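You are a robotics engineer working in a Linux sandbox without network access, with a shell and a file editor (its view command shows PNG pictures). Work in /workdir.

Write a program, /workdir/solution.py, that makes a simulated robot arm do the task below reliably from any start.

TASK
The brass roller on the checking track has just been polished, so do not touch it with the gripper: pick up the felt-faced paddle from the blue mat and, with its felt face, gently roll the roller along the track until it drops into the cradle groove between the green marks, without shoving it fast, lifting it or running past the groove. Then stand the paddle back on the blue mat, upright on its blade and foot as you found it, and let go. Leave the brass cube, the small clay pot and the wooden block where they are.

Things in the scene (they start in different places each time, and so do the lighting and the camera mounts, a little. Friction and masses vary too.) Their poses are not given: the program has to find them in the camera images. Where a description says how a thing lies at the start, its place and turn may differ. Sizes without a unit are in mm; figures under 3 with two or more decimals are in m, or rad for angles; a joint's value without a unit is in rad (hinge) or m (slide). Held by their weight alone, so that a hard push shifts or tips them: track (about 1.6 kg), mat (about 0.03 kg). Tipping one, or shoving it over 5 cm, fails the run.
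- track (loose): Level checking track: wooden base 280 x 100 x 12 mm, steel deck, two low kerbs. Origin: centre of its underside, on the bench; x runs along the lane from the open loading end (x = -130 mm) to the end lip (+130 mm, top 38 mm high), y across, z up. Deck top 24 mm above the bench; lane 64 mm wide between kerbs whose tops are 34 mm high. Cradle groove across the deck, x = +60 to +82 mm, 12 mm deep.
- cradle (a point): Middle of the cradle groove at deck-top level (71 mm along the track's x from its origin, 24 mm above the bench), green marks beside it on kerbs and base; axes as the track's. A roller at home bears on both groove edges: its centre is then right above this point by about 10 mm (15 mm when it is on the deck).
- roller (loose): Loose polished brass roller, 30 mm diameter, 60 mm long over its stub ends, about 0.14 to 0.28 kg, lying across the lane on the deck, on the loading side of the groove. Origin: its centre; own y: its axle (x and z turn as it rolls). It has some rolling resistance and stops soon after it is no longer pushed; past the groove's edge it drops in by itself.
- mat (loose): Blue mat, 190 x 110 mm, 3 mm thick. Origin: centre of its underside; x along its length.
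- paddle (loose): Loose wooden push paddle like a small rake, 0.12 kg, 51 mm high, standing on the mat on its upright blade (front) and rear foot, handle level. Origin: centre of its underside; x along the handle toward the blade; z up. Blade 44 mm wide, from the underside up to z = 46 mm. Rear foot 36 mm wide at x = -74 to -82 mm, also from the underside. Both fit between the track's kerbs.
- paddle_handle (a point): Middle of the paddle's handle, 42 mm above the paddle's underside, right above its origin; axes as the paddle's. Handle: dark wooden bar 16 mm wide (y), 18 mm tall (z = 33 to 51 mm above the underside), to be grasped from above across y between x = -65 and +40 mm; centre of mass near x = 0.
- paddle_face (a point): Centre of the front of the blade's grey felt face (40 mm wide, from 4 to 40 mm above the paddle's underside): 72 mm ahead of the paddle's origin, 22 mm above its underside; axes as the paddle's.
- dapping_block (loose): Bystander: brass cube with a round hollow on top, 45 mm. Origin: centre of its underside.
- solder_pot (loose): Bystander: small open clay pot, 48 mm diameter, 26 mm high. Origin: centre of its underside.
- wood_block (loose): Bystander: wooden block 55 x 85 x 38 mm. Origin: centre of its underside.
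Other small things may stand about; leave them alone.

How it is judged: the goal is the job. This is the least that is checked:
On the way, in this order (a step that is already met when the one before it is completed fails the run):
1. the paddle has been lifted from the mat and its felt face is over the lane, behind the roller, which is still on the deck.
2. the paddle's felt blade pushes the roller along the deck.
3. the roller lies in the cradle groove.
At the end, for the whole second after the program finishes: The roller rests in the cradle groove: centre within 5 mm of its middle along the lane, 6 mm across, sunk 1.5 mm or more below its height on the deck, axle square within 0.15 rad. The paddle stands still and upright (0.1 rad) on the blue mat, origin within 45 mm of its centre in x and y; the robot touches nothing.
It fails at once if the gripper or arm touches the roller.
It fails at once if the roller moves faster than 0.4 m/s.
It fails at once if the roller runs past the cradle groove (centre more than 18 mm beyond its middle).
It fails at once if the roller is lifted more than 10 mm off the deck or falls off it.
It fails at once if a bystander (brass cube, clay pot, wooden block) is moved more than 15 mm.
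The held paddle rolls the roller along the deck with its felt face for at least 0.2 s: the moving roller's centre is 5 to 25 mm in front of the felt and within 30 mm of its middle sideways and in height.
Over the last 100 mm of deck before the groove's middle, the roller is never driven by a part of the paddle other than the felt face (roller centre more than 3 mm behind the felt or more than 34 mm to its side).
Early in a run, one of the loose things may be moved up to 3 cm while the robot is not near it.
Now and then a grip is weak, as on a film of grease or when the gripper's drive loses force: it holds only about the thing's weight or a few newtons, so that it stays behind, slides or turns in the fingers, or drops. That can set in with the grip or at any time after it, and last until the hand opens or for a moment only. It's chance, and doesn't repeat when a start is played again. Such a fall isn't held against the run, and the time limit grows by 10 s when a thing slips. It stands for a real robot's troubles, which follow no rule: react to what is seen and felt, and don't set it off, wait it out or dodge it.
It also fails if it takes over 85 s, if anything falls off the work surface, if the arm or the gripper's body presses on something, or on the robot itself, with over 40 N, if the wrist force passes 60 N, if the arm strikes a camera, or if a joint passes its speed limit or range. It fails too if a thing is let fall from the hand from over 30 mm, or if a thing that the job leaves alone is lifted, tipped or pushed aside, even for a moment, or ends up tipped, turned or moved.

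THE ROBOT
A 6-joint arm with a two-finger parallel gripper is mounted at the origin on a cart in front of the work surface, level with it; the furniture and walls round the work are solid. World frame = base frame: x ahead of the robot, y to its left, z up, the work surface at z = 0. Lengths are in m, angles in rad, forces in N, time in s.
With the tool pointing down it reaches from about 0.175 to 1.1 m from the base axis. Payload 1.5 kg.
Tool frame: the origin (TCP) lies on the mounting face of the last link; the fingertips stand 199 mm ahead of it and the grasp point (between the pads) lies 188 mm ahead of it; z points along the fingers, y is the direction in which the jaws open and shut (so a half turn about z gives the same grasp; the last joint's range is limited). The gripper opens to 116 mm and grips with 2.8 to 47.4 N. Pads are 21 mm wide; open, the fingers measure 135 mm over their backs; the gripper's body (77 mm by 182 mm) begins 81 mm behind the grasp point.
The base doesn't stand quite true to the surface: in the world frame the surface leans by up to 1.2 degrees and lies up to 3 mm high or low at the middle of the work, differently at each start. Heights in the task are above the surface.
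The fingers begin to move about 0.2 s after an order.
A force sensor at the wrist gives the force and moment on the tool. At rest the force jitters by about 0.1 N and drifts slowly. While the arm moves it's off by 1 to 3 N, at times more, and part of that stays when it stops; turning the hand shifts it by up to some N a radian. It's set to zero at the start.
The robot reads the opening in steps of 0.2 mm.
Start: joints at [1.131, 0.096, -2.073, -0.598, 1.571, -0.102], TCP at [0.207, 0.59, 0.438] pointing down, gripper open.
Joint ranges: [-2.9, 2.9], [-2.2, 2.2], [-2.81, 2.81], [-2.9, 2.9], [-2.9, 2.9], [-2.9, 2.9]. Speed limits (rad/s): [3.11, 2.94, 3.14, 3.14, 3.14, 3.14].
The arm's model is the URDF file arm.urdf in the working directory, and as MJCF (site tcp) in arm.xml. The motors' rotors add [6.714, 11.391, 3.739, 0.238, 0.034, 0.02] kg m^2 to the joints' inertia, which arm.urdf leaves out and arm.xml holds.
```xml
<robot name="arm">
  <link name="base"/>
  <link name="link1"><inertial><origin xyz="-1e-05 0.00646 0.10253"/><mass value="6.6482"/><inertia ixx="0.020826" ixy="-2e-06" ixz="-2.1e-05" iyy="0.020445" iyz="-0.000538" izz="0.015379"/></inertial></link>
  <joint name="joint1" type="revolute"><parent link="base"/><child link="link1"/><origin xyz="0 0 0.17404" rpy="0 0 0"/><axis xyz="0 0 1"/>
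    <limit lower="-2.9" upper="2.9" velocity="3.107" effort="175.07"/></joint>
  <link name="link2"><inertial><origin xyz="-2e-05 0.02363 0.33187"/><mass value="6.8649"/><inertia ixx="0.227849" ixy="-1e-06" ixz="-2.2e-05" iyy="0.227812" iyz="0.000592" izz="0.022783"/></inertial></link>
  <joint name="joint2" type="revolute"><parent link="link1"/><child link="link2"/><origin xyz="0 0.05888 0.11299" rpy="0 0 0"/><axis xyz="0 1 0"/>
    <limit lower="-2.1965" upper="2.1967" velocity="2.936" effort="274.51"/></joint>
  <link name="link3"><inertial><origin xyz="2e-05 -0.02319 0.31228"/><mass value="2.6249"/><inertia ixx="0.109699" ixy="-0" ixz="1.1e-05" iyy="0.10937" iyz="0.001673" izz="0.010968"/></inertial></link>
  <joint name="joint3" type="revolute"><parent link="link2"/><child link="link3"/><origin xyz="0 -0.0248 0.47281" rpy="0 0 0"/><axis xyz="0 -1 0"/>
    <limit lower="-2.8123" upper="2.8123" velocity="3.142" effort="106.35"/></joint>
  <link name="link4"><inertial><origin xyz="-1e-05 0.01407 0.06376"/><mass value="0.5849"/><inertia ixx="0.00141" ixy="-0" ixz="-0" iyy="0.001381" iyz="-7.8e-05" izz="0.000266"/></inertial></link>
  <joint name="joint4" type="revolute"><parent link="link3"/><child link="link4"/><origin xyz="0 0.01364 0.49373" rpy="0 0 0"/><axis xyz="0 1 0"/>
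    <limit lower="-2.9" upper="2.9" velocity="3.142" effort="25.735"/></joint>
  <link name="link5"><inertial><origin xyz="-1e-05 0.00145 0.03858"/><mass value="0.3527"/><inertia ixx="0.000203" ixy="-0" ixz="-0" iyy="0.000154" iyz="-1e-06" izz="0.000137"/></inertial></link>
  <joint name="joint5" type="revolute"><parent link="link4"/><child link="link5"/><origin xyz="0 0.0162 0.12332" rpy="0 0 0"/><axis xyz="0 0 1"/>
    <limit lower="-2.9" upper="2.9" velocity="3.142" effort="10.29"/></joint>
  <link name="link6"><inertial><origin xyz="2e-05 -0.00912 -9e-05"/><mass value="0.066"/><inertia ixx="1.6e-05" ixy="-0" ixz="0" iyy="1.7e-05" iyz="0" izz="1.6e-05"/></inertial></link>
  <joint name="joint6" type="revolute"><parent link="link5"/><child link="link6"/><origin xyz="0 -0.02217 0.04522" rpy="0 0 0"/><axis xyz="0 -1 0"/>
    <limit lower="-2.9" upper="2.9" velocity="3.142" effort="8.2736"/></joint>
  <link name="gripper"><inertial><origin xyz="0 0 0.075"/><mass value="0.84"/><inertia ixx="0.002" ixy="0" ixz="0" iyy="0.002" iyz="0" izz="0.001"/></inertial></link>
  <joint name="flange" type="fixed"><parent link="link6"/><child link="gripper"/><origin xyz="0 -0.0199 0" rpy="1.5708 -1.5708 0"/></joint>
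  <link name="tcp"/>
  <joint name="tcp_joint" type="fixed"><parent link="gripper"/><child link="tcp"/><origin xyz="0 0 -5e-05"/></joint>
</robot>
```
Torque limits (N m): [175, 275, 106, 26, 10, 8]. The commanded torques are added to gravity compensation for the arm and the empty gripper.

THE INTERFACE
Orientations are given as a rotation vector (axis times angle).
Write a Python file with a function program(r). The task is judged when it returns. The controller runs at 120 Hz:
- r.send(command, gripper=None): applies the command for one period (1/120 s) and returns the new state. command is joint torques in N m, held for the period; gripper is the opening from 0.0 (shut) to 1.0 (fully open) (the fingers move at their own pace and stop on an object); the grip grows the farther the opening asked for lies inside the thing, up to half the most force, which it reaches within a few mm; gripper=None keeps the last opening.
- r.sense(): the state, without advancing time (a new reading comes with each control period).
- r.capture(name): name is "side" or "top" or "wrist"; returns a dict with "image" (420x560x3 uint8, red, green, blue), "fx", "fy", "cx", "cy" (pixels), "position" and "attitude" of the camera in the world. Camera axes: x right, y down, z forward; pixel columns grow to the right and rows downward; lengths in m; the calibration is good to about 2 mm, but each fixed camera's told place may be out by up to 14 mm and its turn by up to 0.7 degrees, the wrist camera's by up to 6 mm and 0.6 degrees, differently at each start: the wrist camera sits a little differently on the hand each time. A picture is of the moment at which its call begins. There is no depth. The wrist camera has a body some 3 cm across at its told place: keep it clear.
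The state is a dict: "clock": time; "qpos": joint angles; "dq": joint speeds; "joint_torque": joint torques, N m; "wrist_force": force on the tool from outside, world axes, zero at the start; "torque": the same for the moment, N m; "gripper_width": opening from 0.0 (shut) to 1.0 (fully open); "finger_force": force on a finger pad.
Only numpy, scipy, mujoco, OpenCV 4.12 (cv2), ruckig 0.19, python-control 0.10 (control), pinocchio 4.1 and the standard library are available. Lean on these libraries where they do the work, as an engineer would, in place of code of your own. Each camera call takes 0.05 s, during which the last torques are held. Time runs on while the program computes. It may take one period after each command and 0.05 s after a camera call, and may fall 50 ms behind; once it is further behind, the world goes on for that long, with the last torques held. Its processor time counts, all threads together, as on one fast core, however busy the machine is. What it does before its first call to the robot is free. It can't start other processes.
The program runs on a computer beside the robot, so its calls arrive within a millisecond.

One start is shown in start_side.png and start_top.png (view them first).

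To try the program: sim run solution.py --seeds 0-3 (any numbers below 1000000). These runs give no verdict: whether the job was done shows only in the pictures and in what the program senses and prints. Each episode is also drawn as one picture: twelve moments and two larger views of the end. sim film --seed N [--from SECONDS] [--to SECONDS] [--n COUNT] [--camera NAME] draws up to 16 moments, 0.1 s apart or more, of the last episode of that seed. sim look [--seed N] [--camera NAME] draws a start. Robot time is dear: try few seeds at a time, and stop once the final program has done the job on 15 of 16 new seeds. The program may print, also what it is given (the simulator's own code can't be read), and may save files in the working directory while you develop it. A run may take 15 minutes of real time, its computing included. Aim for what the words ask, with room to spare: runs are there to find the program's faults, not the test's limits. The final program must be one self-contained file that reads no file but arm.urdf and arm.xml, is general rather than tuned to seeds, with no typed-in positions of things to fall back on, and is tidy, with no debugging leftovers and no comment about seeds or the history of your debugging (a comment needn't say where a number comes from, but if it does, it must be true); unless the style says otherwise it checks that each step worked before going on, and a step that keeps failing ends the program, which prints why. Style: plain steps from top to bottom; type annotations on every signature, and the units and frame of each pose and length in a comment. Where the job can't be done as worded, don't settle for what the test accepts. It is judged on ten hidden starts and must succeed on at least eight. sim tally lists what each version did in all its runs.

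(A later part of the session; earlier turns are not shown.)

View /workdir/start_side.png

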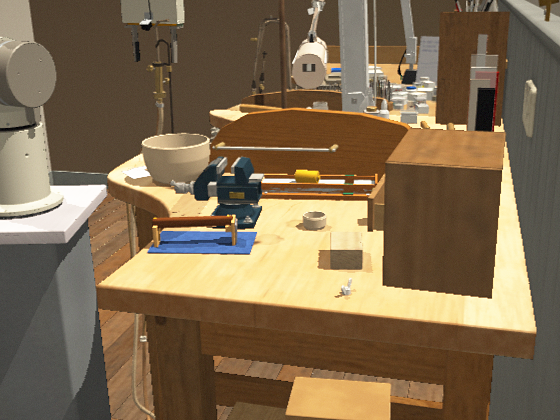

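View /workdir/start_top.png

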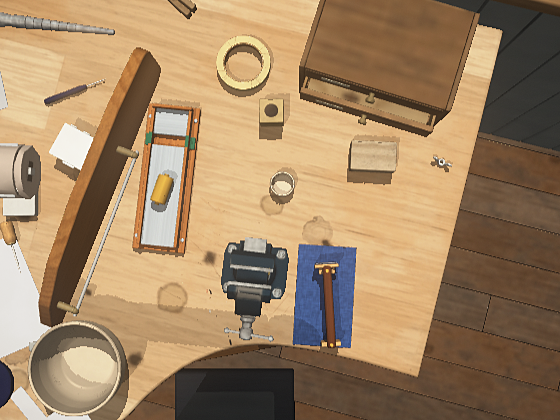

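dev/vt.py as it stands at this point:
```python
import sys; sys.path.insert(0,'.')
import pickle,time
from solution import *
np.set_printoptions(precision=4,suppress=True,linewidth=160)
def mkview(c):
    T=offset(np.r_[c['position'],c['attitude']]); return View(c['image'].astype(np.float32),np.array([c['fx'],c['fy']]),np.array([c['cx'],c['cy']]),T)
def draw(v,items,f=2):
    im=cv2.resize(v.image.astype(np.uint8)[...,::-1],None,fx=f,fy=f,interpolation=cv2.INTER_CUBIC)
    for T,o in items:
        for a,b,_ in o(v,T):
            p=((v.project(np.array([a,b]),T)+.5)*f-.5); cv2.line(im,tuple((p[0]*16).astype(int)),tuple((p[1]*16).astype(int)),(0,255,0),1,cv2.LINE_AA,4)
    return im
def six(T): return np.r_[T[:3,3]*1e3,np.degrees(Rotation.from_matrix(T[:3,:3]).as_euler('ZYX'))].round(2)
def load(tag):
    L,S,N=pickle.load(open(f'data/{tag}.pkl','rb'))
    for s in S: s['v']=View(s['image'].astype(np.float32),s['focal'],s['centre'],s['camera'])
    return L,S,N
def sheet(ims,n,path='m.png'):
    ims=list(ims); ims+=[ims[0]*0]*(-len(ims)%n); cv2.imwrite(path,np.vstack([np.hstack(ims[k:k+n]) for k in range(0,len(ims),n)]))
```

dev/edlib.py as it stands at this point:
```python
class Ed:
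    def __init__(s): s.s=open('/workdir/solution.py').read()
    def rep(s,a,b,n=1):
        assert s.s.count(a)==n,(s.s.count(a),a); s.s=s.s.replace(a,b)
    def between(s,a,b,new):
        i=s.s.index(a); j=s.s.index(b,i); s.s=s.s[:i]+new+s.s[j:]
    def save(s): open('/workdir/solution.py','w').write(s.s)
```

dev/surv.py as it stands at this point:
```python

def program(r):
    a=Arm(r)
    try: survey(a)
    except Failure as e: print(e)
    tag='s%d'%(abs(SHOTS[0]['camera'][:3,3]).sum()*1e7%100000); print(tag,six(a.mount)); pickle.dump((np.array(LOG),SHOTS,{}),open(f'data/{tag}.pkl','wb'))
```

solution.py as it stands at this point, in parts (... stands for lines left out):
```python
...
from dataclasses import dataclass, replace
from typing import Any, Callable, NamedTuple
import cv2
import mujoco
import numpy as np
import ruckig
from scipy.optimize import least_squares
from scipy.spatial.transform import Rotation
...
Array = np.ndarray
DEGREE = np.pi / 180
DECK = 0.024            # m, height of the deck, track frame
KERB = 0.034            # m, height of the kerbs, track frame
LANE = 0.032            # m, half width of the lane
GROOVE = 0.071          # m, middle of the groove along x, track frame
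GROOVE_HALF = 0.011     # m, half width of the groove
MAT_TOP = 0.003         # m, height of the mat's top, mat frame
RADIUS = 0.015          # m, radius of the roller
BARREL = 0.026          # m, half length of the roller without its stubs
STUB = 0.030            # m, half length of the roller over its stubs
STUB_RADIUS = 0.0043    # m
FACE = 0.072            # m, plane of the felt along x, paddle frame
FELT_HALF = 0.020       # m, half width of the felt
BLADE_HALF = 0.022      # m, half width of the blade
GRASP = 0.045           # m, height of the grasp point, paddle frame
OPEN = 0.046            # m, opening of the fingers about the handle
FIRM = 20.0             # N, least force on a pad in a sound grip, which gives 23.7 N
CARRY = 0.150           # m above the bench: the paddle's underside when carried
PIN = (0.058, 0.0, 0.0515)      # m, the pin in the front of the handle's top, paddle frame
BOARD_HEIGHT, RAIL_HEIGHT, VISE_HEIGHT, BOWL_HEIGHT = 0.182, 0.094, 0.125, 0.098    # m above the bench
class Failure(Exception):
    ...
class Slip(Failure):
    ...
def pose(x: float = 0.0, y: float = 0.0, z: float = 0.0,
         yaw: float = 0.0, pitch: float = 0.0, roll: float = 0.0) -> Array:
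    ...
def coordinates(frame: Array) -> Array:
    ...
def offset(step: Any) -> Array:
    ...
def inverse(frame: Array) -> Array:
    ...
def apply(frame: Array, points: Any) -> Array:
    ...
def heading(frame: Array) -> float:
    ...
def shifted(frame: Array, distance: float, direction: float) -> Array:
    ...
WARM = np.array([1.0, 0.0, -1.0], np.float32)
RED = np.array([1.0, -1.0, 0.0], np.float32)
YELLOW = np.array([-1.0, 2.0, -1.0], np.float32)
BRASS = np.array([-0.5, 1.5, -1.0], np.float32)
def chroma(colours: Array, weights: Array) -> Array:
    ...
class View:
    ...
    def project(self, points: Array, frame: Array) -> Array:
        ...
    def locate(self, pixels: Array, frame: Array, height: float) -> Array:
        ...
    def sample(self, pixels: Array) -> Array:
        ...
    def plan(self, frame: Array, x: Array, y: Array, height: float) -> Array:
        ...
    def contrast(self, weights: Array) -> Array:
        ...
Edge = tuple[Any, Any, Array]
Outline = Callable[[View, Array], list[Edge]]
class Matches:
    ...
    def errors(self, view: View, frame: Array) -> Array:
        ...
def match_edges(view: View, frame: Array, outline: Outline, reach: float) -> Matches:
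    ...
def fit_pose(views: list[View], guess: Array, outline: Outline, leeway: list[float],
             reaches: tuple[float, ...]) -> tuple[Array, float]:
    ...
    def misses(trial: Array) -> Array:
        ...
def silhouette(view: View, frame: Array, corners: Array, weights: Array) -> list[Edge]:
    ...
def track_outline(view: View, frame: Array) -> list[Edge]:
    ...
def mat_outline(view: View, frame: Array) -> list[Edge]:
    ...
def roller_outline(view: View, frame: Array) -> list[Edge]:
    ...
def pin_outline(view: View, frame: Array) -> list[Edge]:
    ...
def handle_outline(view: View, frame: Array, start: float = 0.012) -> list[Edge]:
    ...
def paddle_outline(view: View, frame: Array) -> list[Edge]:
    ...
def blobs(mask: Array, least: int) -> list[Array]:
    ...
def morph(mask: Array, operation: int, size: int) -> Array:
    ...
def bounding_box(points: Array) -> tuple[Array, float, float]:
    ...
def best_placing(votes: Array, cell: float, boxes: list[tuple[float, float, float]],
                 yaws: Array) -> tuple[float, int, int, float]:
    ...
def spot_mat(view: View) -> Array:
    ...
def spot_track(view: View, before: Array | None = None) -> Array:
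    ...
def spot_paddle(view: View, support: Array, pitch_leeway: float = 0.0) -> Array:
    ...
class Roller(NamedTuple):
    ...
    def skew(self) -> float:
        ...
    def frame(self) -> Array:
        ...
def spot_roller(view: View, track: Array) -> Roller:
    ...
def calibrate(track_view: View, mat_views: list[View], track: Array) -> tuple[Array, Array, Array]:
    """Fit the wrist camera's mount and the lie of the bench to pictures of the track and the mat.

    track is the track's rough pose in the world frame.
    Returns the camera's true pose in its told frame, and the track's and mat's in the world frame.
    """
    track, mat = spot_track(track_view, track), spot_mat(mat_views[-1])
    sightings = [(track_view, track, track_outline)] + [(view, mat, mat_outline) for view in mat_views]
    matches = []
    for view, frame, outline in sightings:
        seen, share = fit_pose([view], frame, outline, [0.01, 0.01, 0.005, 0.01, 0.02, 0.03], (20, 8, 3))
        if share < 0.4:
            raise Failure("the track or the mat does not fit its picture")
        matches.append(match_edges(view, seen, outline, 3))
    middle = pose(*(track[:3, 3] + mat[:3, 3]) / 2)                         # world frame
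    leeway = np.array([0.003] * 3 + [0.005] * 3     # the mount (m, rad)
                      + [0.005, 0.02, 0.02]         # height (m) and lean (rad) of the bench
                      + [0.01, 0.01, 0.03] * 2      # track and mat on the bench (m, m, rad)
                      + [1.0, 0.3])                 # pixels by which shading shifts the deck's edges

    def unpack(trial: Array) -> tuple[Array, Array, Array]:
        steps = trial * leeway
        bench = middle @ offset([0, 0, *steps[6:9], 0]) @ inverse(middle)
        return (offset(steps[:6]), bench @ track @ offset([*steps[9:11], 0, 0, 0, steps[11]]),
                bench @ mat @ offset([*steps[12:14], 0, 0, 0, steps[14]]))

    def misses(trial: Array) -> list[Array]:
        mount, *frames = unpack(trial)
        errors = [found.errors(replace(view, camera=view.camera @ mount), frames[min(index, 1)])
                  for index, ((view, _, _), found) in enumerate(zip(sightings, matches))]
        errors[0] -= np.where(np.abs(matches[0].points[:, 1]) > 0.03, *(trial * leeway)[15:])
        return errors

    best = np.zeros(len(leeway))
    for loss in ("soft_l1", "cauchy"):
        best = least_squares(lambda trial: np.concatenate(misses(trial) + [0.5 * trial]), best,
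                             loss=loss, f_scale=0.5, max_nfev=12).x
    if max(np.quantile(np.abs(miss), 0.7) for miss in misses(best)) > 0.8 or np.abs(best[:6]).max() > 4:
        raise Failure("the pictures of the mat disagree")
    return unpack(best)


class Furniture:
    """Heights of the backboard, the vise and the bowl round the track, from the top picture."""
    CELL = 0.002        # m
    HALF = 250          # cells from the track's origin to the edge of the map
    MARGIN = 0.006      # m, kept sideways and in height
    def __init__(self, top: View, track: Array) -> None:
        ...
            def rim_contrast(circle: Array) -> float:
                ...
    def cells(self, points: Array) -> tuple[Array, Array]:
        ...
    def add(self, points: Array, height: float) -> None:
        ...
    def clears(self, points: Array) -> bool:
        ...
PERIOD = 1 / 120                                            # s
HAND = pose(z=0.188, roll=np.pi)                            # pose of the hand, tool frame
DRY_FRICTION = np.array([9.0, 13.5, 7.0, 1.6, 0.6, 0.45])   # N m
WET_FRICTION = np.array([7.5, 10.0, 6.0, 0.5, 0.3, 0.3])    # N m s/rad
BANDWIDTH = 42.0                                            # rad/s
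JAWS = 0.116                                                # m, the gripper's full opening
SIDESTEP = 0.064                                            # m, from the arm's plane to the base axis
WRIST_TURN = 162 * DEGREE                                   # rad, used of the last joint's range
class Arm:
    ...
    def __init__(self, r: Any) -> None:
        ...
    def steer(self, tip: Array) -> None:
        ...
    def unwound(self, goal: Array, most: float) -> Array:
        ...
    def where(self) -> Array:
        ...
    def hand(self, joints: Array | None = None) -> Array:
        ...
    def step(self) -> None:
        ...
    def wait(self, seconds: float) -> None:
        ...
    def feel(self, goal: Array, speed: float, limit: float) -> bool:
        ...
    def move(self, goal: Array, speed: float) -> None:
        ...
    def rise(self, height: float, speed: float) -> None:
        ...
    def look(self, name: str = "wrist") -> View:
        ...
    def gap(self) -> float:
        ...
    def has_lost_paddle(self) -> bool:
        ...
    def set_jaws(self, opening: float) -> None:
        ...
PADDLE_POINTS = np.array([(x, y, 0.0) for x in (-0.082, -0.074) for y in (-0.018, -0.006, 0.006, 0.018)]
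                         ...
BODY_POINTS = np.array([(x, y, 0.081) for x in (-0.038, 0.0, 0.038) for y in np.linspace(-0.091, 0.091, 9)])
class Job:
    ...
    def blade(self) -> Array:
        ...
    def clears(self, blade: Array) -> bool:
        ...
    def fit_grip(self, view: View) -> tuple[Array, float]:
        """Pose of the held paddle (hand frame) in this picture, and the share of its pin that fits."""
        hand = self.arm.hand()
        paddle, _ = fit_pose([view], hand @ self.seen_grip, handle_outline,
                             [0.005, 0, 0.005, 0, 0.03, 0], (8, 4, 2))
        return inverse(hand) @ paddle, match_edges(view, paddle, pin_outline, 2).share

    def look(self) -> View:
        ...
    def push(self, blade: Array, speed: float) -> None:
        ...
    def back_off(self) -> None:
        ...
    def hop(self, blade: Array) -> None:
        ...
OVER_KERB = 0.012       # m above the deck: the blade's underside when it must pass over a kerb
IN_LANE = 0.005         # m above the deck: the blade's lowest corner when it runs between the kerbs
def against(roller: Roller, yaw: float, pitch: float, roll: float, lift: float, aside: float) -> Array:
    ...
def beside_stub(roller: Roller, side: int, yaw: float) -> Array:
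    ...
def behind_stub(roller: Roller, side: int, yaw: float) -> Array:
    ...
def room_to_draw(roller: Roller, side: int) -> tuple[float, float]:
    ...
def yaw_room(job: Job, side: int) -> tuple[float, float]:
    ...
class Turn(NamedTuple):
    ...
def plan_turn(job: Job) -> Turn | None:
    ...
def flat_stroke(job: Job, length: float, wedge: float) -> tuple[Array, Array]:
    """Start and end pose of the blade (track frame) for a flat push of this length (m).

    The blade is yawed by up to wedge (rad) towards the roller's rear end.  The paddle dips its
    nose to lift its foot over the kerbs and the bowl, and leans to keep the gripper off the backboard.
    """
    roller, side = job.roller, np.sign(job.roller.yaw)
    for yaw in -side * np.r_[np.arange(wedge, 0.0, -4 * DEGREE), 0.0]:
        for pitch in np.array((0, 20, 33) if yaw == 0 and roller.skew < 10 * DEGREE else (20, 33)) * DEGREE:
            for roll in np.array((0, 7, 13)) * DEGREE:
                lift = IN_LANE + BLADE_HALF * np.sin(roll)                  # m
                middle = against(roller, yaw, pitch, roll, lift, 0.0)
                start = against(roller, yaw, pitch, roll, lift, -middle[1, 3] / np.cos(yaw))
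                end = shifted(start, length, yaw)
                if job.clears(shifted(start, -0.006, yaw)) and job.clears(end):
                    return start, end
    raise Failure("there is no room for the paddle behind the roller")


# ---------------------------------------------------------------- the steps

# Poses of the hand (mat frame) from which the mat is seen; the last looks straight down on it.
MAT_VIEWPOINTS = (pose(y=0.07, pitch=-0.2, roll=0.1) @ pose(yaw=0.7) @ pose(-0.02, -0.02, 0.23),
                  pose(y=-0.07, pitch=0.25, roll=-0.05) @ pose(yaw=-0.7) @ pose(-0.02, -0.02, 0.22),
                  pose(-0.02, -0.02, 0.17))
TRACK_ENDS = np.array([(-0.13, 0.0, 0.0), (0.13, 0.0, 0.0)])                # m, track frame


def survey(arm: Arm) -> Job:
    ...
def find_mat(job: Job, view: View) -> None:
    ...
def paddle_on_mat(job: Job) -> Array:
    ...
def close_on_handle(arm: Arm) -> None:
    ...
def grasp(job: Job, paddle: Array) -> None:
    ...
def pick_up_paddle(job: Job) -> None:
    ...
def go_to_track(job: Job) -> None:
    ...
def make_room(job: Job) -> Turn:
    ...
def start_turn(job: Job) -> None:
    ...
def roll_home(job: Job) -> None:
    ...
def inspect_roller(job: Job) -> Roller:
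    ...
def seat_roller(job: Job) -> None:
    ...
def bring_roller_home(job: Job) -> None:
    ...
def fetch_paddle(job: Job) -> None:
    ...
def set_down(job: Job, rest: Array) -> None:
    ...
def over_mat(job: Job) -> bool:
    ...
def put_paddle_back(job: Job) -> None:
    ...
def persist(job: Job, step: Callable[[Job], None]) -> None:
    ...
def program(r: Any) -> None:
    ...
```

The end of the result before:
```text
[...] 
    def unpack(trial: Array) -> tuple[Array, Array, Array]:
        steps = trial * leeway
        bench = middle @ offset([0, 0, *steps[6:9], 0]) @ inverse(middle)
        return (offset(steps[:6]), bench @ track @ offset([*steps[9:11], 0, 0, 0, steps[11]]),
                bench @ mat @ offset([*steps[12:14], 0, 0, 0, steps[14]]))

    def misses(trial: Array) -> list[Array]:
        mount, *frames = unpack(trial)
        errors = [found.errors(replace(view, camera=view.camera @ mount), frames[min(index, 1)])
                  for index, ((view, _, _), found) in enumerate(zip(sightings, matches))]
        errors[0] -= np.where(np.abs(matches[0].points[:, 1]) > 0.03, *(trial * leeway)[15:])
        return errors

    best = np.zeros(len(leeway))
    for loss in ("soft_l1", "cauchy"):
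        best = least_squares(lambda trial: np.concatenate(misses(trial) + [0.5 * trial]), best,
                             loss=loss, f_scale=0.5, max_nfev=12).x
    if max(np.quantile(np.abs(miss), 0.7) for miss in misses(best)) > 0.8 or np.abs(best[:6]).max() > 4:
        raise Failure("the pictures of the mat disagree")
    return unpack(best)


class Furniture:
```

```bash
cd /workdir && cat > dev/t30.py <<'E'
from vt import *
import solution,inspect
src=inspect.getsource(solution.calibrate).replace('    if max(np.quantile','    DBG.update(locals())\n    if False and max(np.quantile'); DBG={}; g=dict(vars(solution),DBG=DBG); exec(src,g)
ims=[]
for tag in sys.argv[1:]:
    L,S,N=load(tag); V=[s['v'] for s in S]; m,T,M=g['calibrate'](V[1],V[2:5],spot_track(V[0])); E=DBG['misses'](DBG['best'])
    print(tag,six(m),np.round([np.quantile(abs(e),.7) for e in E],2),(DBG['best']*DBG['leeway'])[15:].round(2),'T',six(T)[[2,4,5]], 'final',six(inverse(T)@N['track'])[[0,1,3]] if N else '')
    if tag[0]=='s':
        v=replace(V[1],camera=V[1].camera@m); im=draw(v,[(T,track_outline)],3)
        for p in DBG['matches'][0].pixels: cv2.circle(im,tuple(((p+.5)*3-.5).round().astype(int)),2,(255,0,0),-1)
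        ims.append(im[:1050,600:1150]); P=DBG['matches'][0].points
        for k in np.unique(P[:,0][abs(P[:,1])<.03]): print('   x',k,np.median(E[0][(P[:,0]==k)]).round(2),(P[:,0]==k).sum())
        for k in (-1,1): print('   y',k,np.median(E[0][P[:,1]*k>.03]).round(2))
sheet(ims,2)
E
python dev/t30.py s21467 s55925 r20009 r36886 r1228 r84455 r98534 r31639 r40226 r12883 r7575 r54879 r39650 r37699
```

View /workdir/m.png

```text
Traceback (most recent call last):
  File "/workdir/dev/t30.py", line 6, in <module>
    L,S,N=load(tag); V=[s['v'] for s in S]; m,T,M=g['calibrate'](V[1],V[2:5],spot_track(V[0])); E=DBG['misses'](DBG['best'])
                                                  ~~~~~~~~~~~~~~^^^^^^^^^^^^^^^^^^^^^^^^^^^^^^
  File "<string>", line 40, in calibrate
solution.Failure: the pictures of the mat disagree
```

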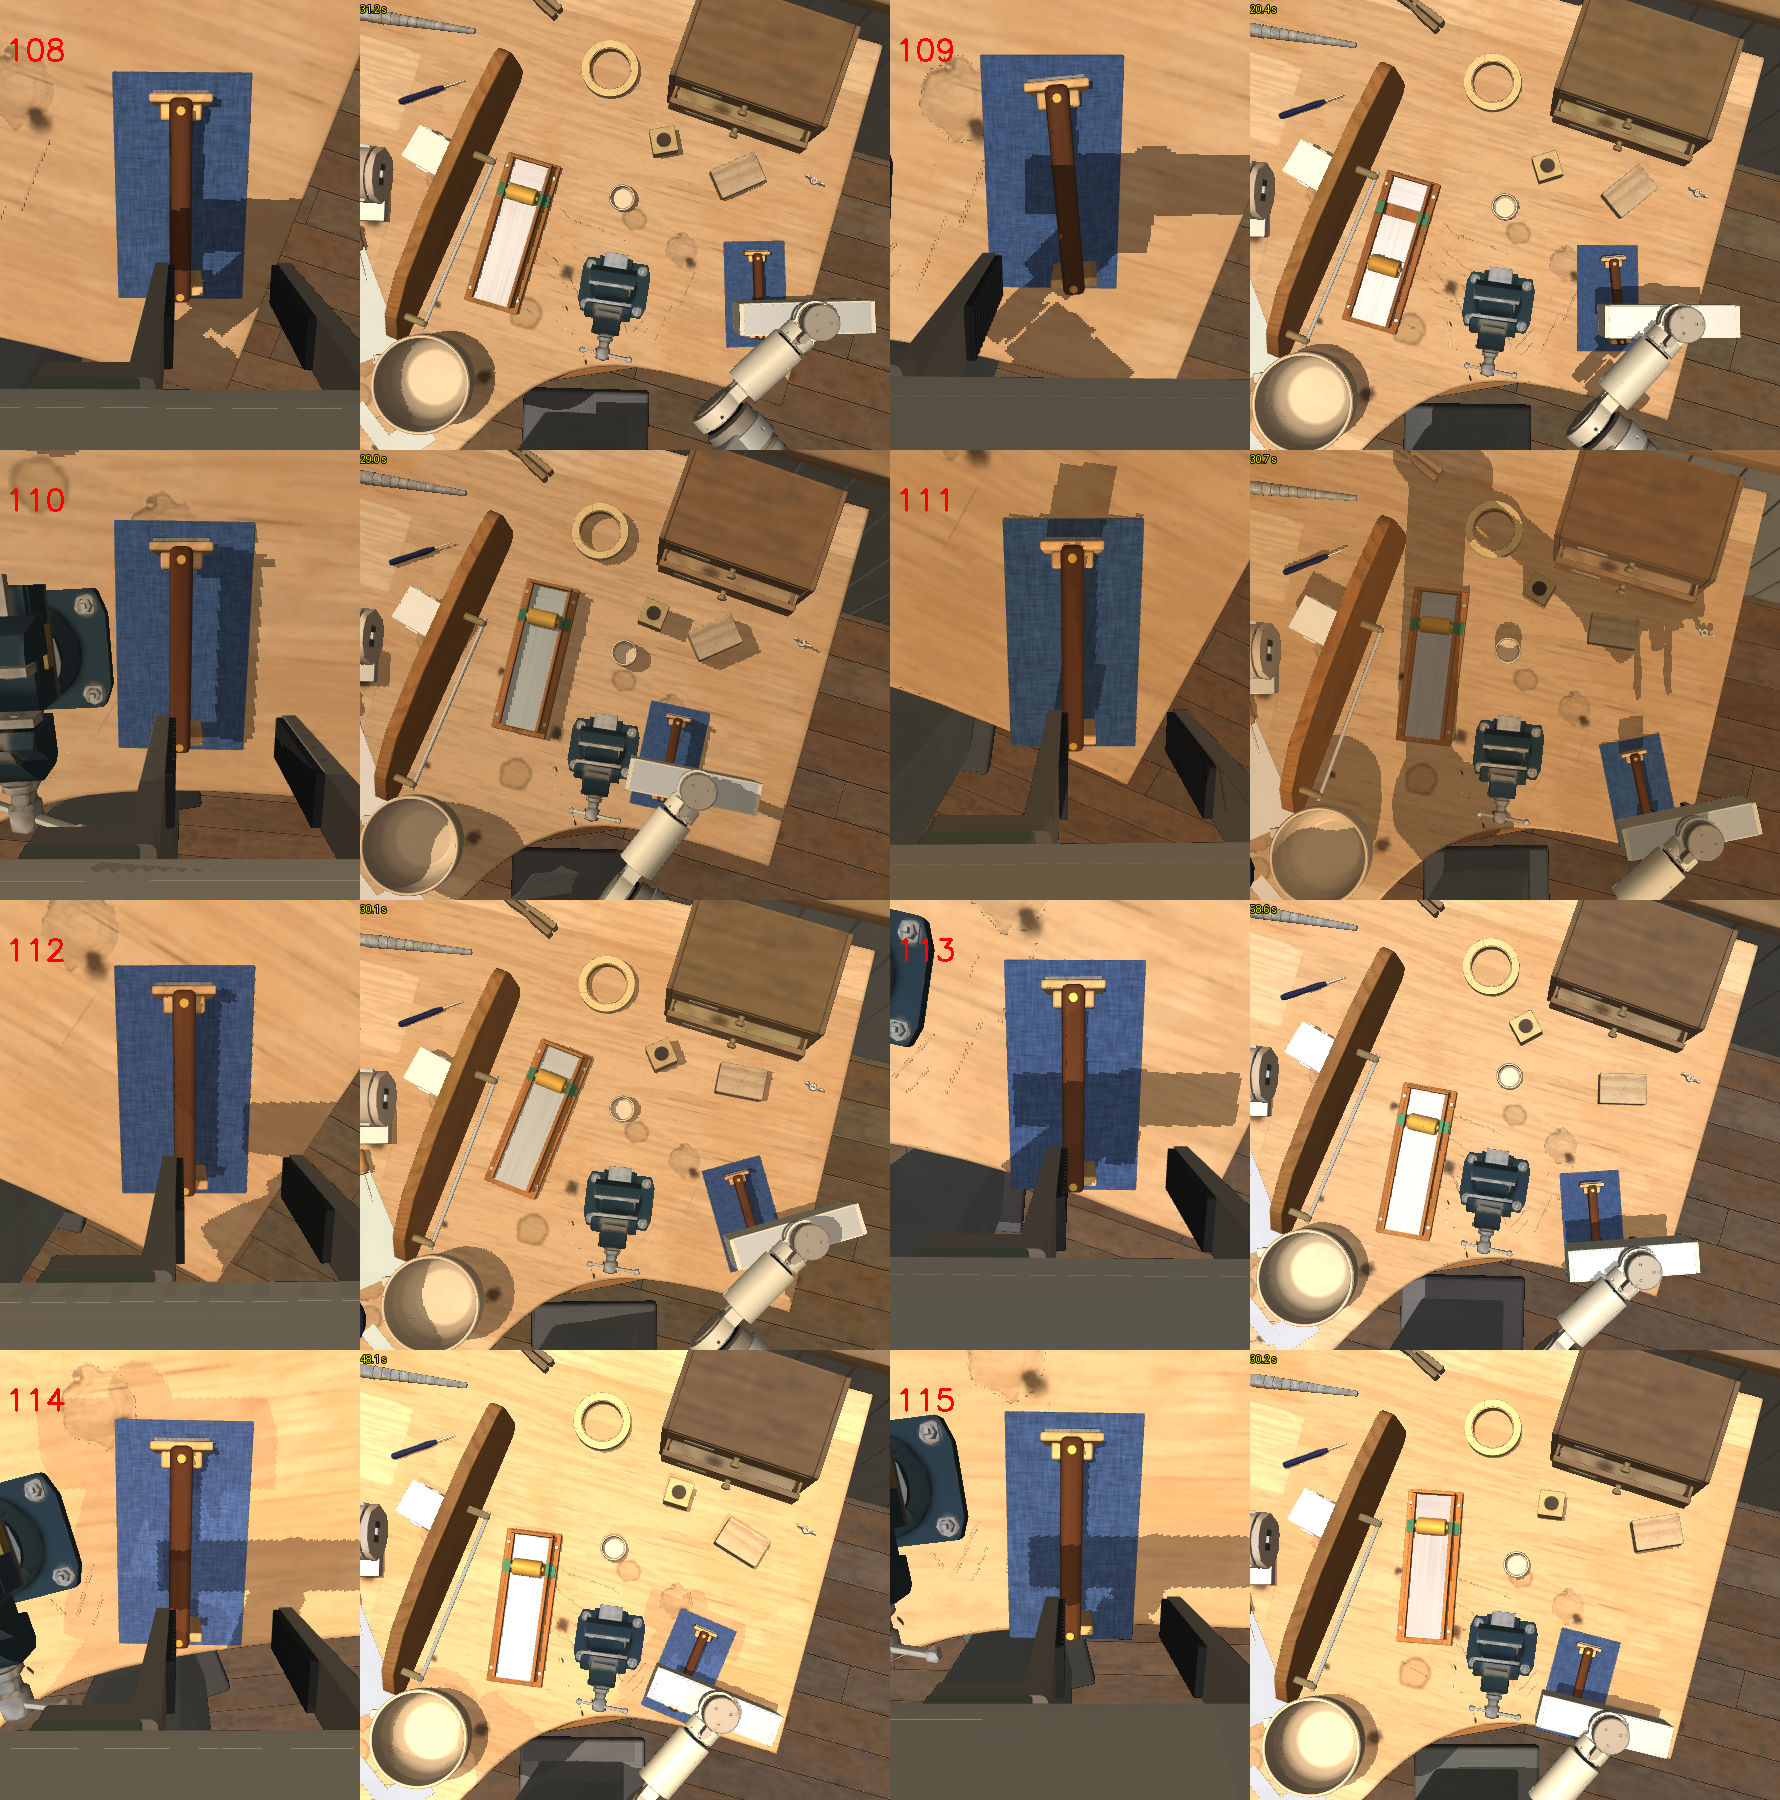

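```bash
cd /workdir && sed -i "s/inspect.getsource(solution.calibrate)/inspect.getsource(solution.calibrate).replace('raise Failure(\"the pictures of the mat disagree\")','pass')/" dev/t30.py && python dev/t30.py s21467 s55925 r20009 r36886 r1228 r84455 r98534 r31639 r40226 r12883 r7575 r54879 r39650 r37699
```

```text
s21467 [-5.61  3.08 -2.89 -1.78 -0.15 -0.09] [0.18 0.11 0.19 0.16] [0.48 0.35] T [ 3.13 -0.78 -0.57] final 
   x -0.13 -0.05 16
   x 0.06 0.01 18
   x 0.08199999999999999 0.09 18
   x 0.13 0.03 19
   y -1 -0.02
   y 1 0.01
s55925 [-0.31 -0.13 -5.56 -1.17 -0.01 -0.15] [0.25 0.14 0.29 0.18] [0.88 0.65] T [-0.98 -0.65 -0.1 ] final 
   x -0.13 -0.18 16
   x 0.06 -0.39 18
   x 0.08199999999999999 0.23 18
   x 0.13 0.3 19
   y -1 0.01
   y 1 0.01
r20009 [-1.63 -1.46 -2.29 -0.08  0.07  0.11] [0.23 0.17 0.24 0.15] [0.88 0.59] T [1.81 0.25 0.95] final [-4.33  1.72 -0.17]
r36886 [-2.85  4.99 -0.93  0.05 -0.05 -0.15] [0.33 0.17 0.24 0.17] [-0.37  0.33] T [ 2.69 -0.56  0.25] final [-0.07 -0.98 -0.15]
r1228 [ 0.84 -1.34 -1.15 -0.26 -0.29  0.08] [0.19 0.22 0.25 0.2 ] [-0.73  0.16] T [0.91 0.22 0.1 ] final [-0.17 -0.5  -0.72]
r84455 [ 0.18 -1.62 -2.44 -0.07  0.02  0.24] [0.17 0.18 0.22 0.19] [0.1  0.23] T [-1.79  0.44  0.35] final [-0.26 -0.02  0.01]
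r98534 [ 3.3  -1.8   0.67 -0.6  -0.21 -0.42] [0.18 0.22 0.21 0.21] [-0.65  0.31] T [ 0.6   0.09 -0.06] final [-0.1   1.3   0.04]
r31639 [-0.4  -1.78 -1.56 -0.49  0.29  0.28] [0.15 0.14 0.2  0.15] [0.41 0.55] T [-3.41 -0.35  0.01] final [-0.43  0.27  0.14]
r40226 [-1.88  0.46  0.81 -0.24 -0.12 -0.23] [0.21 0.16 0.21 0.14] [0.45 0.38] T [-0.1   0.59 -0.21] final [-0.05  0.26  0.21]
r12883 [-2.5  -2.57 -0.1  -0.05  0.39  0.09] [0.2  0.16 0.18 0.17] [1.04 0.41] T [6.82 0.23 0.91] final [0. 0. 0.]
r7575 [-0.57 -2.73 -1.14 -0.24 -0.56  0.17] [0.15 0.18 0.25 0.19] [0.19 0.54] T [-5.37 -0.23  0.24] final [ 0.  0. -0.]
r54879 [-1.33 -2.18  0.43 -0.25  0.21 -0.28] [0.19 0.29 0.24 0.2 ] [-0.52  0.33] T [-5.36 -0.82 -0.13] final [-0.25  0.94  0.08]
r39650 [-0.1   3.67 -1.25 -0.03 -0.13  0.24] [0.24 0.16 0.22 0.19] [1.   0.81] T [0.76 0.96 0.05] final [ 0.35 -0.04  0.21]
r37699 [ 0.18  4.97  0.51 -0.95 -0.12 -0.14] [0.24 0.13 0.28 0.18] [0.93 0.61] T [ 4.11 -0.15  0.07] final [-0.44  1.51  0.22]
```

```bash
cd /workdir && cat > dev/t31.py <<'E'
exec(open('dev/t30.py').read().split('ims=[]')[0])
for tag in sys.argv[1:]:
    L,S,N=load(tag); V=[s['v'] for s in S]; m,T,M=g['calibrate'](V[1],V[2:5],spot_track(V[0])); s=S[1]; im=s['image'].astype(float).sum(2)
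    pts=[]
    for c in list(range(5,60,4))+list(range(200,360,4)):
        col=im[335:400,c]; d=np.abs(np.diff(col)); 
        k=d.argmax(); w=d[max(k-2,0):k+3]; pts.append((c,335.5+(np.arange(max(k-2,0),k+3)[:len(w)]*w).sum()/w.sum()))
    pts=np.array(pts); r=least_squares(lambda p:p[0]+p[1]*(pts[:,0]-280)/280-pts[:,1],[np.median(pts[:,1]),0],loss='cauchy',f_scale=.3).x
    px=np.array([[0,r[0]-r[1]],[560,r[0]+r[1]]]); o=[]
    for cam in (V[1].camera,V[1].camera@m):
        P=replace(V[1],camera=cam).locate(px,s['hand'],.081); o+= [np.degrees(np.arctan2(P[0,0]-P[1,0],P[0,1]-P[1,1])),P[:,0].mean()*1e3]
    print(tag,six(m),'edge yaw,x told/cal',np.round(o,2),'grip',six(N['grip'])[[1,3]] if N else '', 'told',six(inverse(s['hand'])@V[1].camera))
E
python dev/t31.py s21467 s55925 r20009 r36886 r1228 r84455 r98534 r31639 r40226 r12883 r7575 r54879 r39650 r37699
```

```text
s21467 [-5.61  3.08 -2.89 -1.78 -0.15 -0.09] edge yaw,x told/cal [ 4.09 13.13  2.05  8.38] grip  told [ 67.62  20.93 167.86 -90.03   0.03 166.92]
s55925 [-0.31 -0.13 -5.56 -1.17 -0.01 -0.15] edge yaw,x told/cal [-0.61  8.87 -1.93  6.21] grip  told [ 67.62  20.93 167.87 -90.03   0.03 166.93]
r20009 [-1.63 -1.46 -2.29 -0.08  0.07  0.11] edge yaw,x told/cal [-0.53  7.7  -0.58  8.59] grip [0.38 0.06] told [ 67.62  20.92 167.88 -90.03   0.03 166.93]
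r36886 [-2.85  4.99 -0.93  0.05 -0.05 -0.15] edge yaw,x told/cal [ 0.35 14.89  0.39  8.68] grip [-0.39 -0.91] told [ 67.62  20.93 167.86 -90.03   0.03 166.92]
r1228 [ 0.84 -1.34 -1.15 -0.26 -0.29  0.08] edge yaw,x told/cal [ 0.1   6.44 -0.33  7.6 ] grip [0.26 0.02] told [ 67.62  20.93 167.87 -90.03   0.03 166.93]
r84455 [ 0.18 -1.62 -2.44 -0.07  0.02  0.24] edge yaw,x told/cal [ 0.01  8.16 -0.07  9.47] grip [ 0.38 -0.06] told [ 67.62  20.93 167.88 -90.03   0.03 166.93]
r98534 [ 3.3  -1.8   0.67 -0.6  -0.21 -0.42] edge yaw,x told/cal [ 0.26  3.13 -0.53  4.52] grip [-0.1   0.21] told [ 67.62  20.92 167.87 -90.03   0.03 166.93]
r31639 [-0.4  -1.78 -1.56 -0.49  0.29  0.28] edge yaw,x told/cal [ 2.99 10.14  2.54 12.09] grip [0.31 0.03] told [ 67.62  20.94 167.88 -90.03   0.03 166.93]
r40226 [-1.88  0.46  0.81 -0.24 -0.12 -0.23] edge yaw,x told/cal [-0.02  6.44 -0.35  5.77] grip [-0.29  0.01] told [ 67.62  20.93 167.86 -90.03   0.03 166.92]
r12883 [-2.5  -2.57 -0.1  -0.05  0.39  0.09] edge yaw,x told/cal [-0.52  2.82 -0.38  5.93] grip [-0.4   0.15] told [ 67.62  20.92 167.87 -90.03   0.03 166.93]
r7575 [-0.57 -2.73 -1.14 -0.24 -0.56  0.17] edge yaw,x told/cal [-0.53 13.36 -1.01 16.3 ] grip [0.3  0.02] told [ 67.62  20.92 167.88 -90.03   0.03 166.93]
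r54879 [-1.33 -2.18  0.43 -0.25  0.21 -0.28] edge yaw,x told/cal [-0.28  5.96 -0.47  8.  ] grip [0.68 0.15] told [ 67.62  20.93 167.87 -90.03   0.03 166.93]
r39650 [-0.1   3.67 -1.25 -0.03 -0.13  0.24] edge yaw,x told/cal [-0.44 14.21 -0.53 10.17] grip [0.67 0.03] told [ 67.62  20.92 167.87 -90.03   0.03 166.93]
r37699 [ 0.18  4.97  0.51 -0.95 -0.12 -0.14] edge yaw,x told/cal [ 0.4  12.43 -0.7   6.75] grip [-0.1   0.24] told [ 67.62  20.92 167.87 -90.03   0.03 166.93]
```

```bash
cd /workdir && cat > dev/t32.py <<'E'
exec(open('dev/t30.py').read().split('ims=[]')[0])
ims=[]
for tag in sys.argv[1:]:
    L,S,N=load(tag); V=[s['v'] for s in S]; m,T,M=g['calibrate'](V[1],V[2:5],spot_track(V[0])); mi=DBG['misses']; b=DBG['best']; un=DBG['unpack']
    for w in (.5,3,10,30):
        W=np.full(len(b),.5); W[3:6]=w
        r=least_squares(lambda t:np.r_[np.arcsinh(np.concatenate(mi(t))/.3)*.3,W*t],b); m2,T2,M2=un(r.x); E=mi(r.x)
        J=r.jac; sd=np.sqrt(np.diag(np.linalg.inv(J.T@J)))*.2*DBG['leeway']
        print(tag,w,six(m2),np.round([np.quantile(abs(e),.7) for e in E],2),'T',six(inverse(T)@T2)[:4],'sd',(sd[:3]*1e3).round(2),np.degrees(sd[3:6]).round(2))
    if tag[0]=='s':
        for v,f,e in zip(V[2:5],DBG['matches'][1:],E[1:]):
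            im=np.ascontiguousarray(v.image.astype(np.uint8)[...,::-1])
            for p,n,x in zip(f.pixels,f.normals,e): cv2.line(im,tuple(p.astype(int)),tuple((p-n*np.clip(x,-2,2)*20).astype(int)),(0,255,0))
            ims.append(im)
sheet(ims,3)
E
python dev/t32.py s21467 s55925 r37699 r98534 r20009
```

View /workdir/m.png

```text
s21467 0.5 [-5.22  2.03  1.49 -0.46 -0.23 -0.16] [0.18 0.11 0.31 0.18] T [-0.11 -0.53 -4.59 -1.3 ] sd [0.18 0.26 0.77] [0.04 0.03 0.1 ]
s21467 3 [-5.48  2.98 -0.04 -0.02 -0.05 -0.04] [0.18 0.11 0.39 0.19] T [ 0.22 -1.62 -3.09 -1.69] sd [0.18 0.14 0.57] [0.02 0.02 0.02]
s21467 10 [-5.63  3.24 -0.5  -0.   -0.01 -0.  ] [0.18 0.11 0.43 0.19] T [ 0.3  -1.78 -2.63 -1.69] sd [0.18 0.08 0.52] [0.01 0.01 0.01]
s21467 30 [-5.65  3.26 -0.54 -0.   -0.   -0.  ] [0.18 0.11 0.44 0.19] T [ 0.31 -1.79 -2.58 -1.69] sd [0.18 0.08 0.52] [0. 0. 0.]
s55925 0.5 [-0.2  -0.86 -1.43 -0.26 -0.08 -0.2 ] [0.29 0.14 0.3  0.17] T [-0.31 -0.24 -4.4  -0.9 ] sd [0.19 0.27 0.79] [0.04 0.04 0.1 ]
s55925 3 [-0.31  0.29 -1.81 -0.01 -0.02 -0.04] [0.29 0.14 0.37 0.18] T [-0.2  -0.72 -4.05 -1.13] sd [0.18 0.14 0.56] [0.02 0.02 0.02]
s55925 10 [-0.36  0.56 -2.06 -0.   -0.   -0.  ] [0.28 0.15 0.36 0.18] T [-0.17 -0.8  -3.79 -1.13] sd [0.17 0.08 0.51] [0.01 0.01 0.01]
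s55925 30 [-0.37  0.58 -2.09 -0.   -0.   -0.  ] [0.28 0.15 0.37 0.18] T [-0.17 -0.81 -3.76 -1.13] sd [0.17 0.07 0.5 ] [0. 0. 0.]
r37699 0.5 [ 0.12  4.55  2.47 -0.25 -0.11 -0.17] [0.24 0.12 0.31 0.2 ] T [-0.3  -0.44 -2.06 -0.67] sd [0.18 0.25 0.78] [0.03 0.04 0.1 ]
r37699 3 [-0.16  5.49  2.02 -0.01 -0.02 -0.03] [0.24 0.13 0.35 0.2 ] T [-0.24 -0.91 -1.5  -0.89] sd [0.17 0.14 0.56] [0.02 0.02 0.02]
r37699 10 [-0.21  5.7   1.86 -0.   -0.   -0.  ] [0.23 0.13 0.36 0.21] T [-0.22 -0.96 -1.32 -0.89] sd [0.17 0.08 0.51] [0.01 0.01 0.01]
r37699 30 [-0.21  5.72  1.84 -0.   -0.   -0.  ] [0.23 0.13 0.36 0.21] T [-0.22 -0.97 -1.3  -0.89] sd [0.17 0.07 0.5 ] [0. 0. 0.]
r98534 0.5 [ 3.25 -1.71  1.4  -0.24 -0.18 -0.39] [0.19 0.21 0.23 0.22] T [-0.12 -0.26 -0.77 -0.34] sd [0.19 0.25 0.8 ] [0.03 0.04 0.1 ]
r98534 3 [ 2.78  0.55  0.28 -0.01 -0.03 -0.08] [0.17 0.24 0.31 0.31] T [ 0.01 -0.88  0.34 -0.53] sd [0.18 0.14 0.59] [0.02 0.02 0.02]
r98534 10 [ 2.67  1.07  0.04 -0.   -0.   -0.01] [0.16 0.25 0.34 0.34] T [ 0.05 -0.96  0.59 -0.53] sd [0.18 0.08 0.54] [0.01 0.01 0.01]
r98534 30 [ 2.66  1.13  0.01 -0.   -0.   -0.  ] [0.16 0.25 0.34 0.34] T [ 0.05 -0.97  0.61 -0.53] sd [0.18 0.07 0.53] [0. 0. 0.]
r20009 0.5 [-1.65 -1.53 -1.9  -0.04  0.06  0.11] [0.22 0.17 0.24 0.15] T [-0.04  0.07 -0.48 -0.03] sd [0.18 0.26 0.78] [0.03 0.04 0.1 ]
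r20009 3 [-1.52 -2.25 -1.07 -0.    0.01  0.02] [0.21 0.19 0.23 0.15] T [-0.14  0.23 -1.33 -0.09] sd [0.17 0.14 0.55] [0.02 0.02 0.02]
r20009 10 [-1.5  -2.4  -0.93 -0.    0.    0.  ] [0.21 0.18 0.23 0.16] T [-0.15  0.27 -1.48 -0.09] sd [0.17 0.08 0.49] [0.01 0.01 0.01]
r20009 30 [-1.5  -2.42 -0.91 -0.    0.    0.  ] [0.21 0.18 0.23 0.16] T [-0.15  0.27 -1.5  -0.09] sd [0.17 0.06 0.49] [0. 0. 0.]
```

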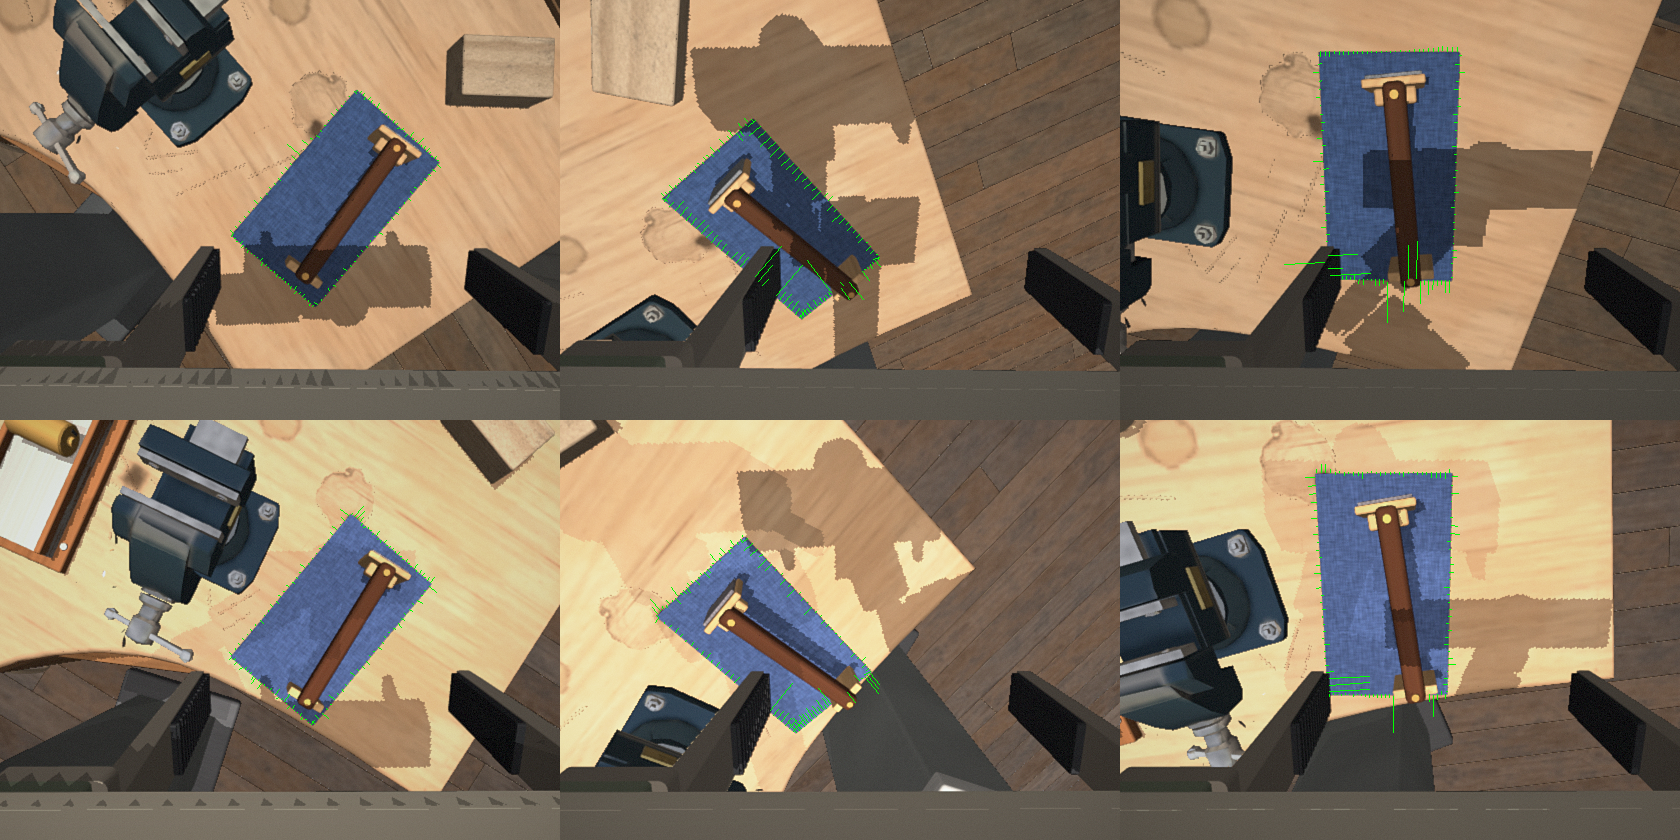

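```bash
cd /workdir && cat > dev/ed6.py <<'E'
from edlib import Ed
e=Ed()
e.rep('''    best = np.zeros(len(leeway))
    for loss in ("soft_l1", "cauchy"):
        best = least_squares(lambda trial: np.concatenate(misses(trial) + [0.5 * trial]), best,
                             loss=loss, f_scale=0.5, max_nfev=12).x
    if max(np.quantile(np.abs(miss), 0.7) for miss in misses(best)) > 0.8 or np.abs(best[:6]).max() > 4:
''','''    def costs(trial: Array, tolerance: float) -> Array:
        """Misses over the tolerance (pixels) count for little; straying from the guess counts in full."""
        return np.r_[tolerance * np.arcsinh(np.concatenate(misses(trial)) / tolerance), 0.5 * trial]

    best = np.zeros(len(leeway))
    for tolerance in (2.0, 0.3):
        best = least_squares(costs, best, max_nfev=12, args=(tolerance,)).x
    if max(np.quantile(np.abs(miss), 0.6) for miss in misses(best)) > 0.8 or np.abs(best[:6]).max() > 4:
''')
e.rep('''# Poses of the hand (mat frame) from which the mat is seen; the last looks straight down on it.''','''# Poses of the hand (mat frame) that show the mat to the right, to the left and from straight above.''')
e.rep('pose(yaw=0.7) @ pose(-0.02, -0.02, 0.23)','pose(yaw=0.7) @ pose(-0.04, 0.05, 0.23)')
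e.rep('pose(yaw=-0.7) @ pose(-0.02, -0.02, 0.22)','pose(yaw=-0.7) @ pose(-0.07, -0.06, 0.22)')
e.rep('[0.005, 0, 0.005, 0, 0.03, 0], (8, 4, 2))','[0.005, 0.001, 0.005, 0, 0.03, 0.01], (8, 4, 2))')
e.save()
E
python dev/ed6.py; cat > dev/surv.py <<'E'

def program(r):
    a=Arm(r)
    try:
        j=survey(a); a.rise(.2,.4)
        for h in (pose(-.1,-.06,.2),pose(.07,-.12,.19,1.57),pose(.02,-.03,.12)):
            a.move(j.track@h,.4); v=a.look(); F,sh=fit_pose([v],j.track,track_outline,[.005,.005,0,0,0,.02],(8,4,2)); print(six(inverse(j.track)@F),round(sh,2))
    except Failure as e: print(e)
    tag='s%d'%(abs(SHOTS[0]['camera'][:3,3]).sum()*1e7%100000); print(tag,six(a.mount)); pickle.dump((np.array(LOG),SHOTS,{}),open(f'data/{tag}.pkl','wb'))
E
cp data/s21467.pkl data/o109.pkl; cp data/s55925.pkl data/o114.pkl
cat solution.py dev/hook.py dev/surv.py > dev/dbgs.py; sim run dev/dbgs.py --seeds 109,114,113; python dev/t32.py s21467 s55925 | grep -E ' (0.5|3) '
```

View /workdir/m.png

```text
seed 109: ran (13.92 s, 0.14 s of it while the program computed)
  peaks (forces smoothed over 0.04 s; joint_speed as a share of its limit): {'wrist_N': 1.49, 'joint_speed': 0.85}
  printed:
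    [-0.2 -0.5  0.   0.1  0.   0. ] 0.97
    [0.7 1.  0.  0.  0.  0. ] 0.89
    [-0.8  0.  -0.   0.   0.   0. ] 0.74
    s21467 [-3.7  2.   0.7 -0.2 -0.3 -0.2]
seed 114: ran (13.42 s, 0.12 s of it while the program computed)
  peaks (forces smoothed over 0.04 s; joint_speed as a share of its limit): {'wrist_N': 1.55, 'joint_speed': 0.69}
  printed:
    [-0.4 -0.2  0.   0.   0.   0. ] 0.86
    [-0.4 -1.2  0.   0.   0.  -0. ] 0.91
    [-0.6 -0.5  0.   0.2  0.   0. ] 0.64
    s55925 [ 0.5 -1.5  0.5  0.2 -0.2 -0.3]
seed 113: ran (13.57 s, 0.08 s of it while the program computed)
  peaks (forces smoothed over 0.04 s; joint_speed as a share of its limit): {'wrist_N': 1.39, 'joint_speed': 0.94}
  printed:
    [ 0.1 -0.   0.  -0.   0.   0. ] 0.99
    [0.1 0.9 0.  0.1 0.  0. ] 0.85
    [-0.3  0.1  0.   0.1  0.  -0. ] 0.63
    s27593 [ 1.7  4.8  1.  -0.1 -0.6 -0.2]
seed 109 drawn, picture: /workdir/pics/film_46_109.png
seed 113 drawn, picture: /workdir/pics/film_46_113.png
seed 114 drawn, picture: /workdir/pics/film_46_114.png
3 run
s21467 0.5 [-3.74  2.    0.72 -0.17 -0.32 -0.16] [0.18 0.14 0.3  0.18] T [ 0. -0.  0. -0.] sd [0.41 0.3  0.78] [0.04 0.03 0.07]
s21467 3 [-3.63  3.39 -3.78 -0.03 -0.1  -0.02] [0.18 0.15 0.45 0.19] T [ 0.69 -1.66  4.64 -0.09] sd [0.2  0.13 0.59] [0.02 0.02 0.02]
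s21467 10 [-3.8   3.59 -5.04 -0.   -0.01 -0.  ] [0.19 0.16 0.5  0.2 ] T [ 0.89 -2.06  5.96 -0.09] sd [0.18 0.08 0.52] [0.01 0.01 0.01]
s55925 0.5 [ 0.45 -1.53  0.5   0.2  -0.17 -0.25] [0.28 0.19 0.27 0.17] T [ 0. -0.  0. -0.] sd [0.41 0.32 0.78] [0.04 0.03 0.07]
s55925 3 [-0.82 -0.18  0.32  0.02 -0.03 -0.06] [0.28 0.18 0.34 0.2 ] T [0.02 0.5  0.29 0.21] sd [0.2  0.14 0.6 ] [0.02 0.02 0.02]
s55925 10 [-1.    0.19  0.15  0.   -0.   -0.01] [0.28 0.19 0.36 0.24] T [0.04 0.5  0.49 0.23] sd [0.18 0.08 0.52] [0.01 0.01 0.01]
s55925 30 [-1.02  0.23  0.13  0.   -0.   -0.  ] [0.28 0.19 0.36 0.24] T [0.04 0.5  0.51 0.24] sd [0.17 0.07 0.51] [0. 0. 0.]
```

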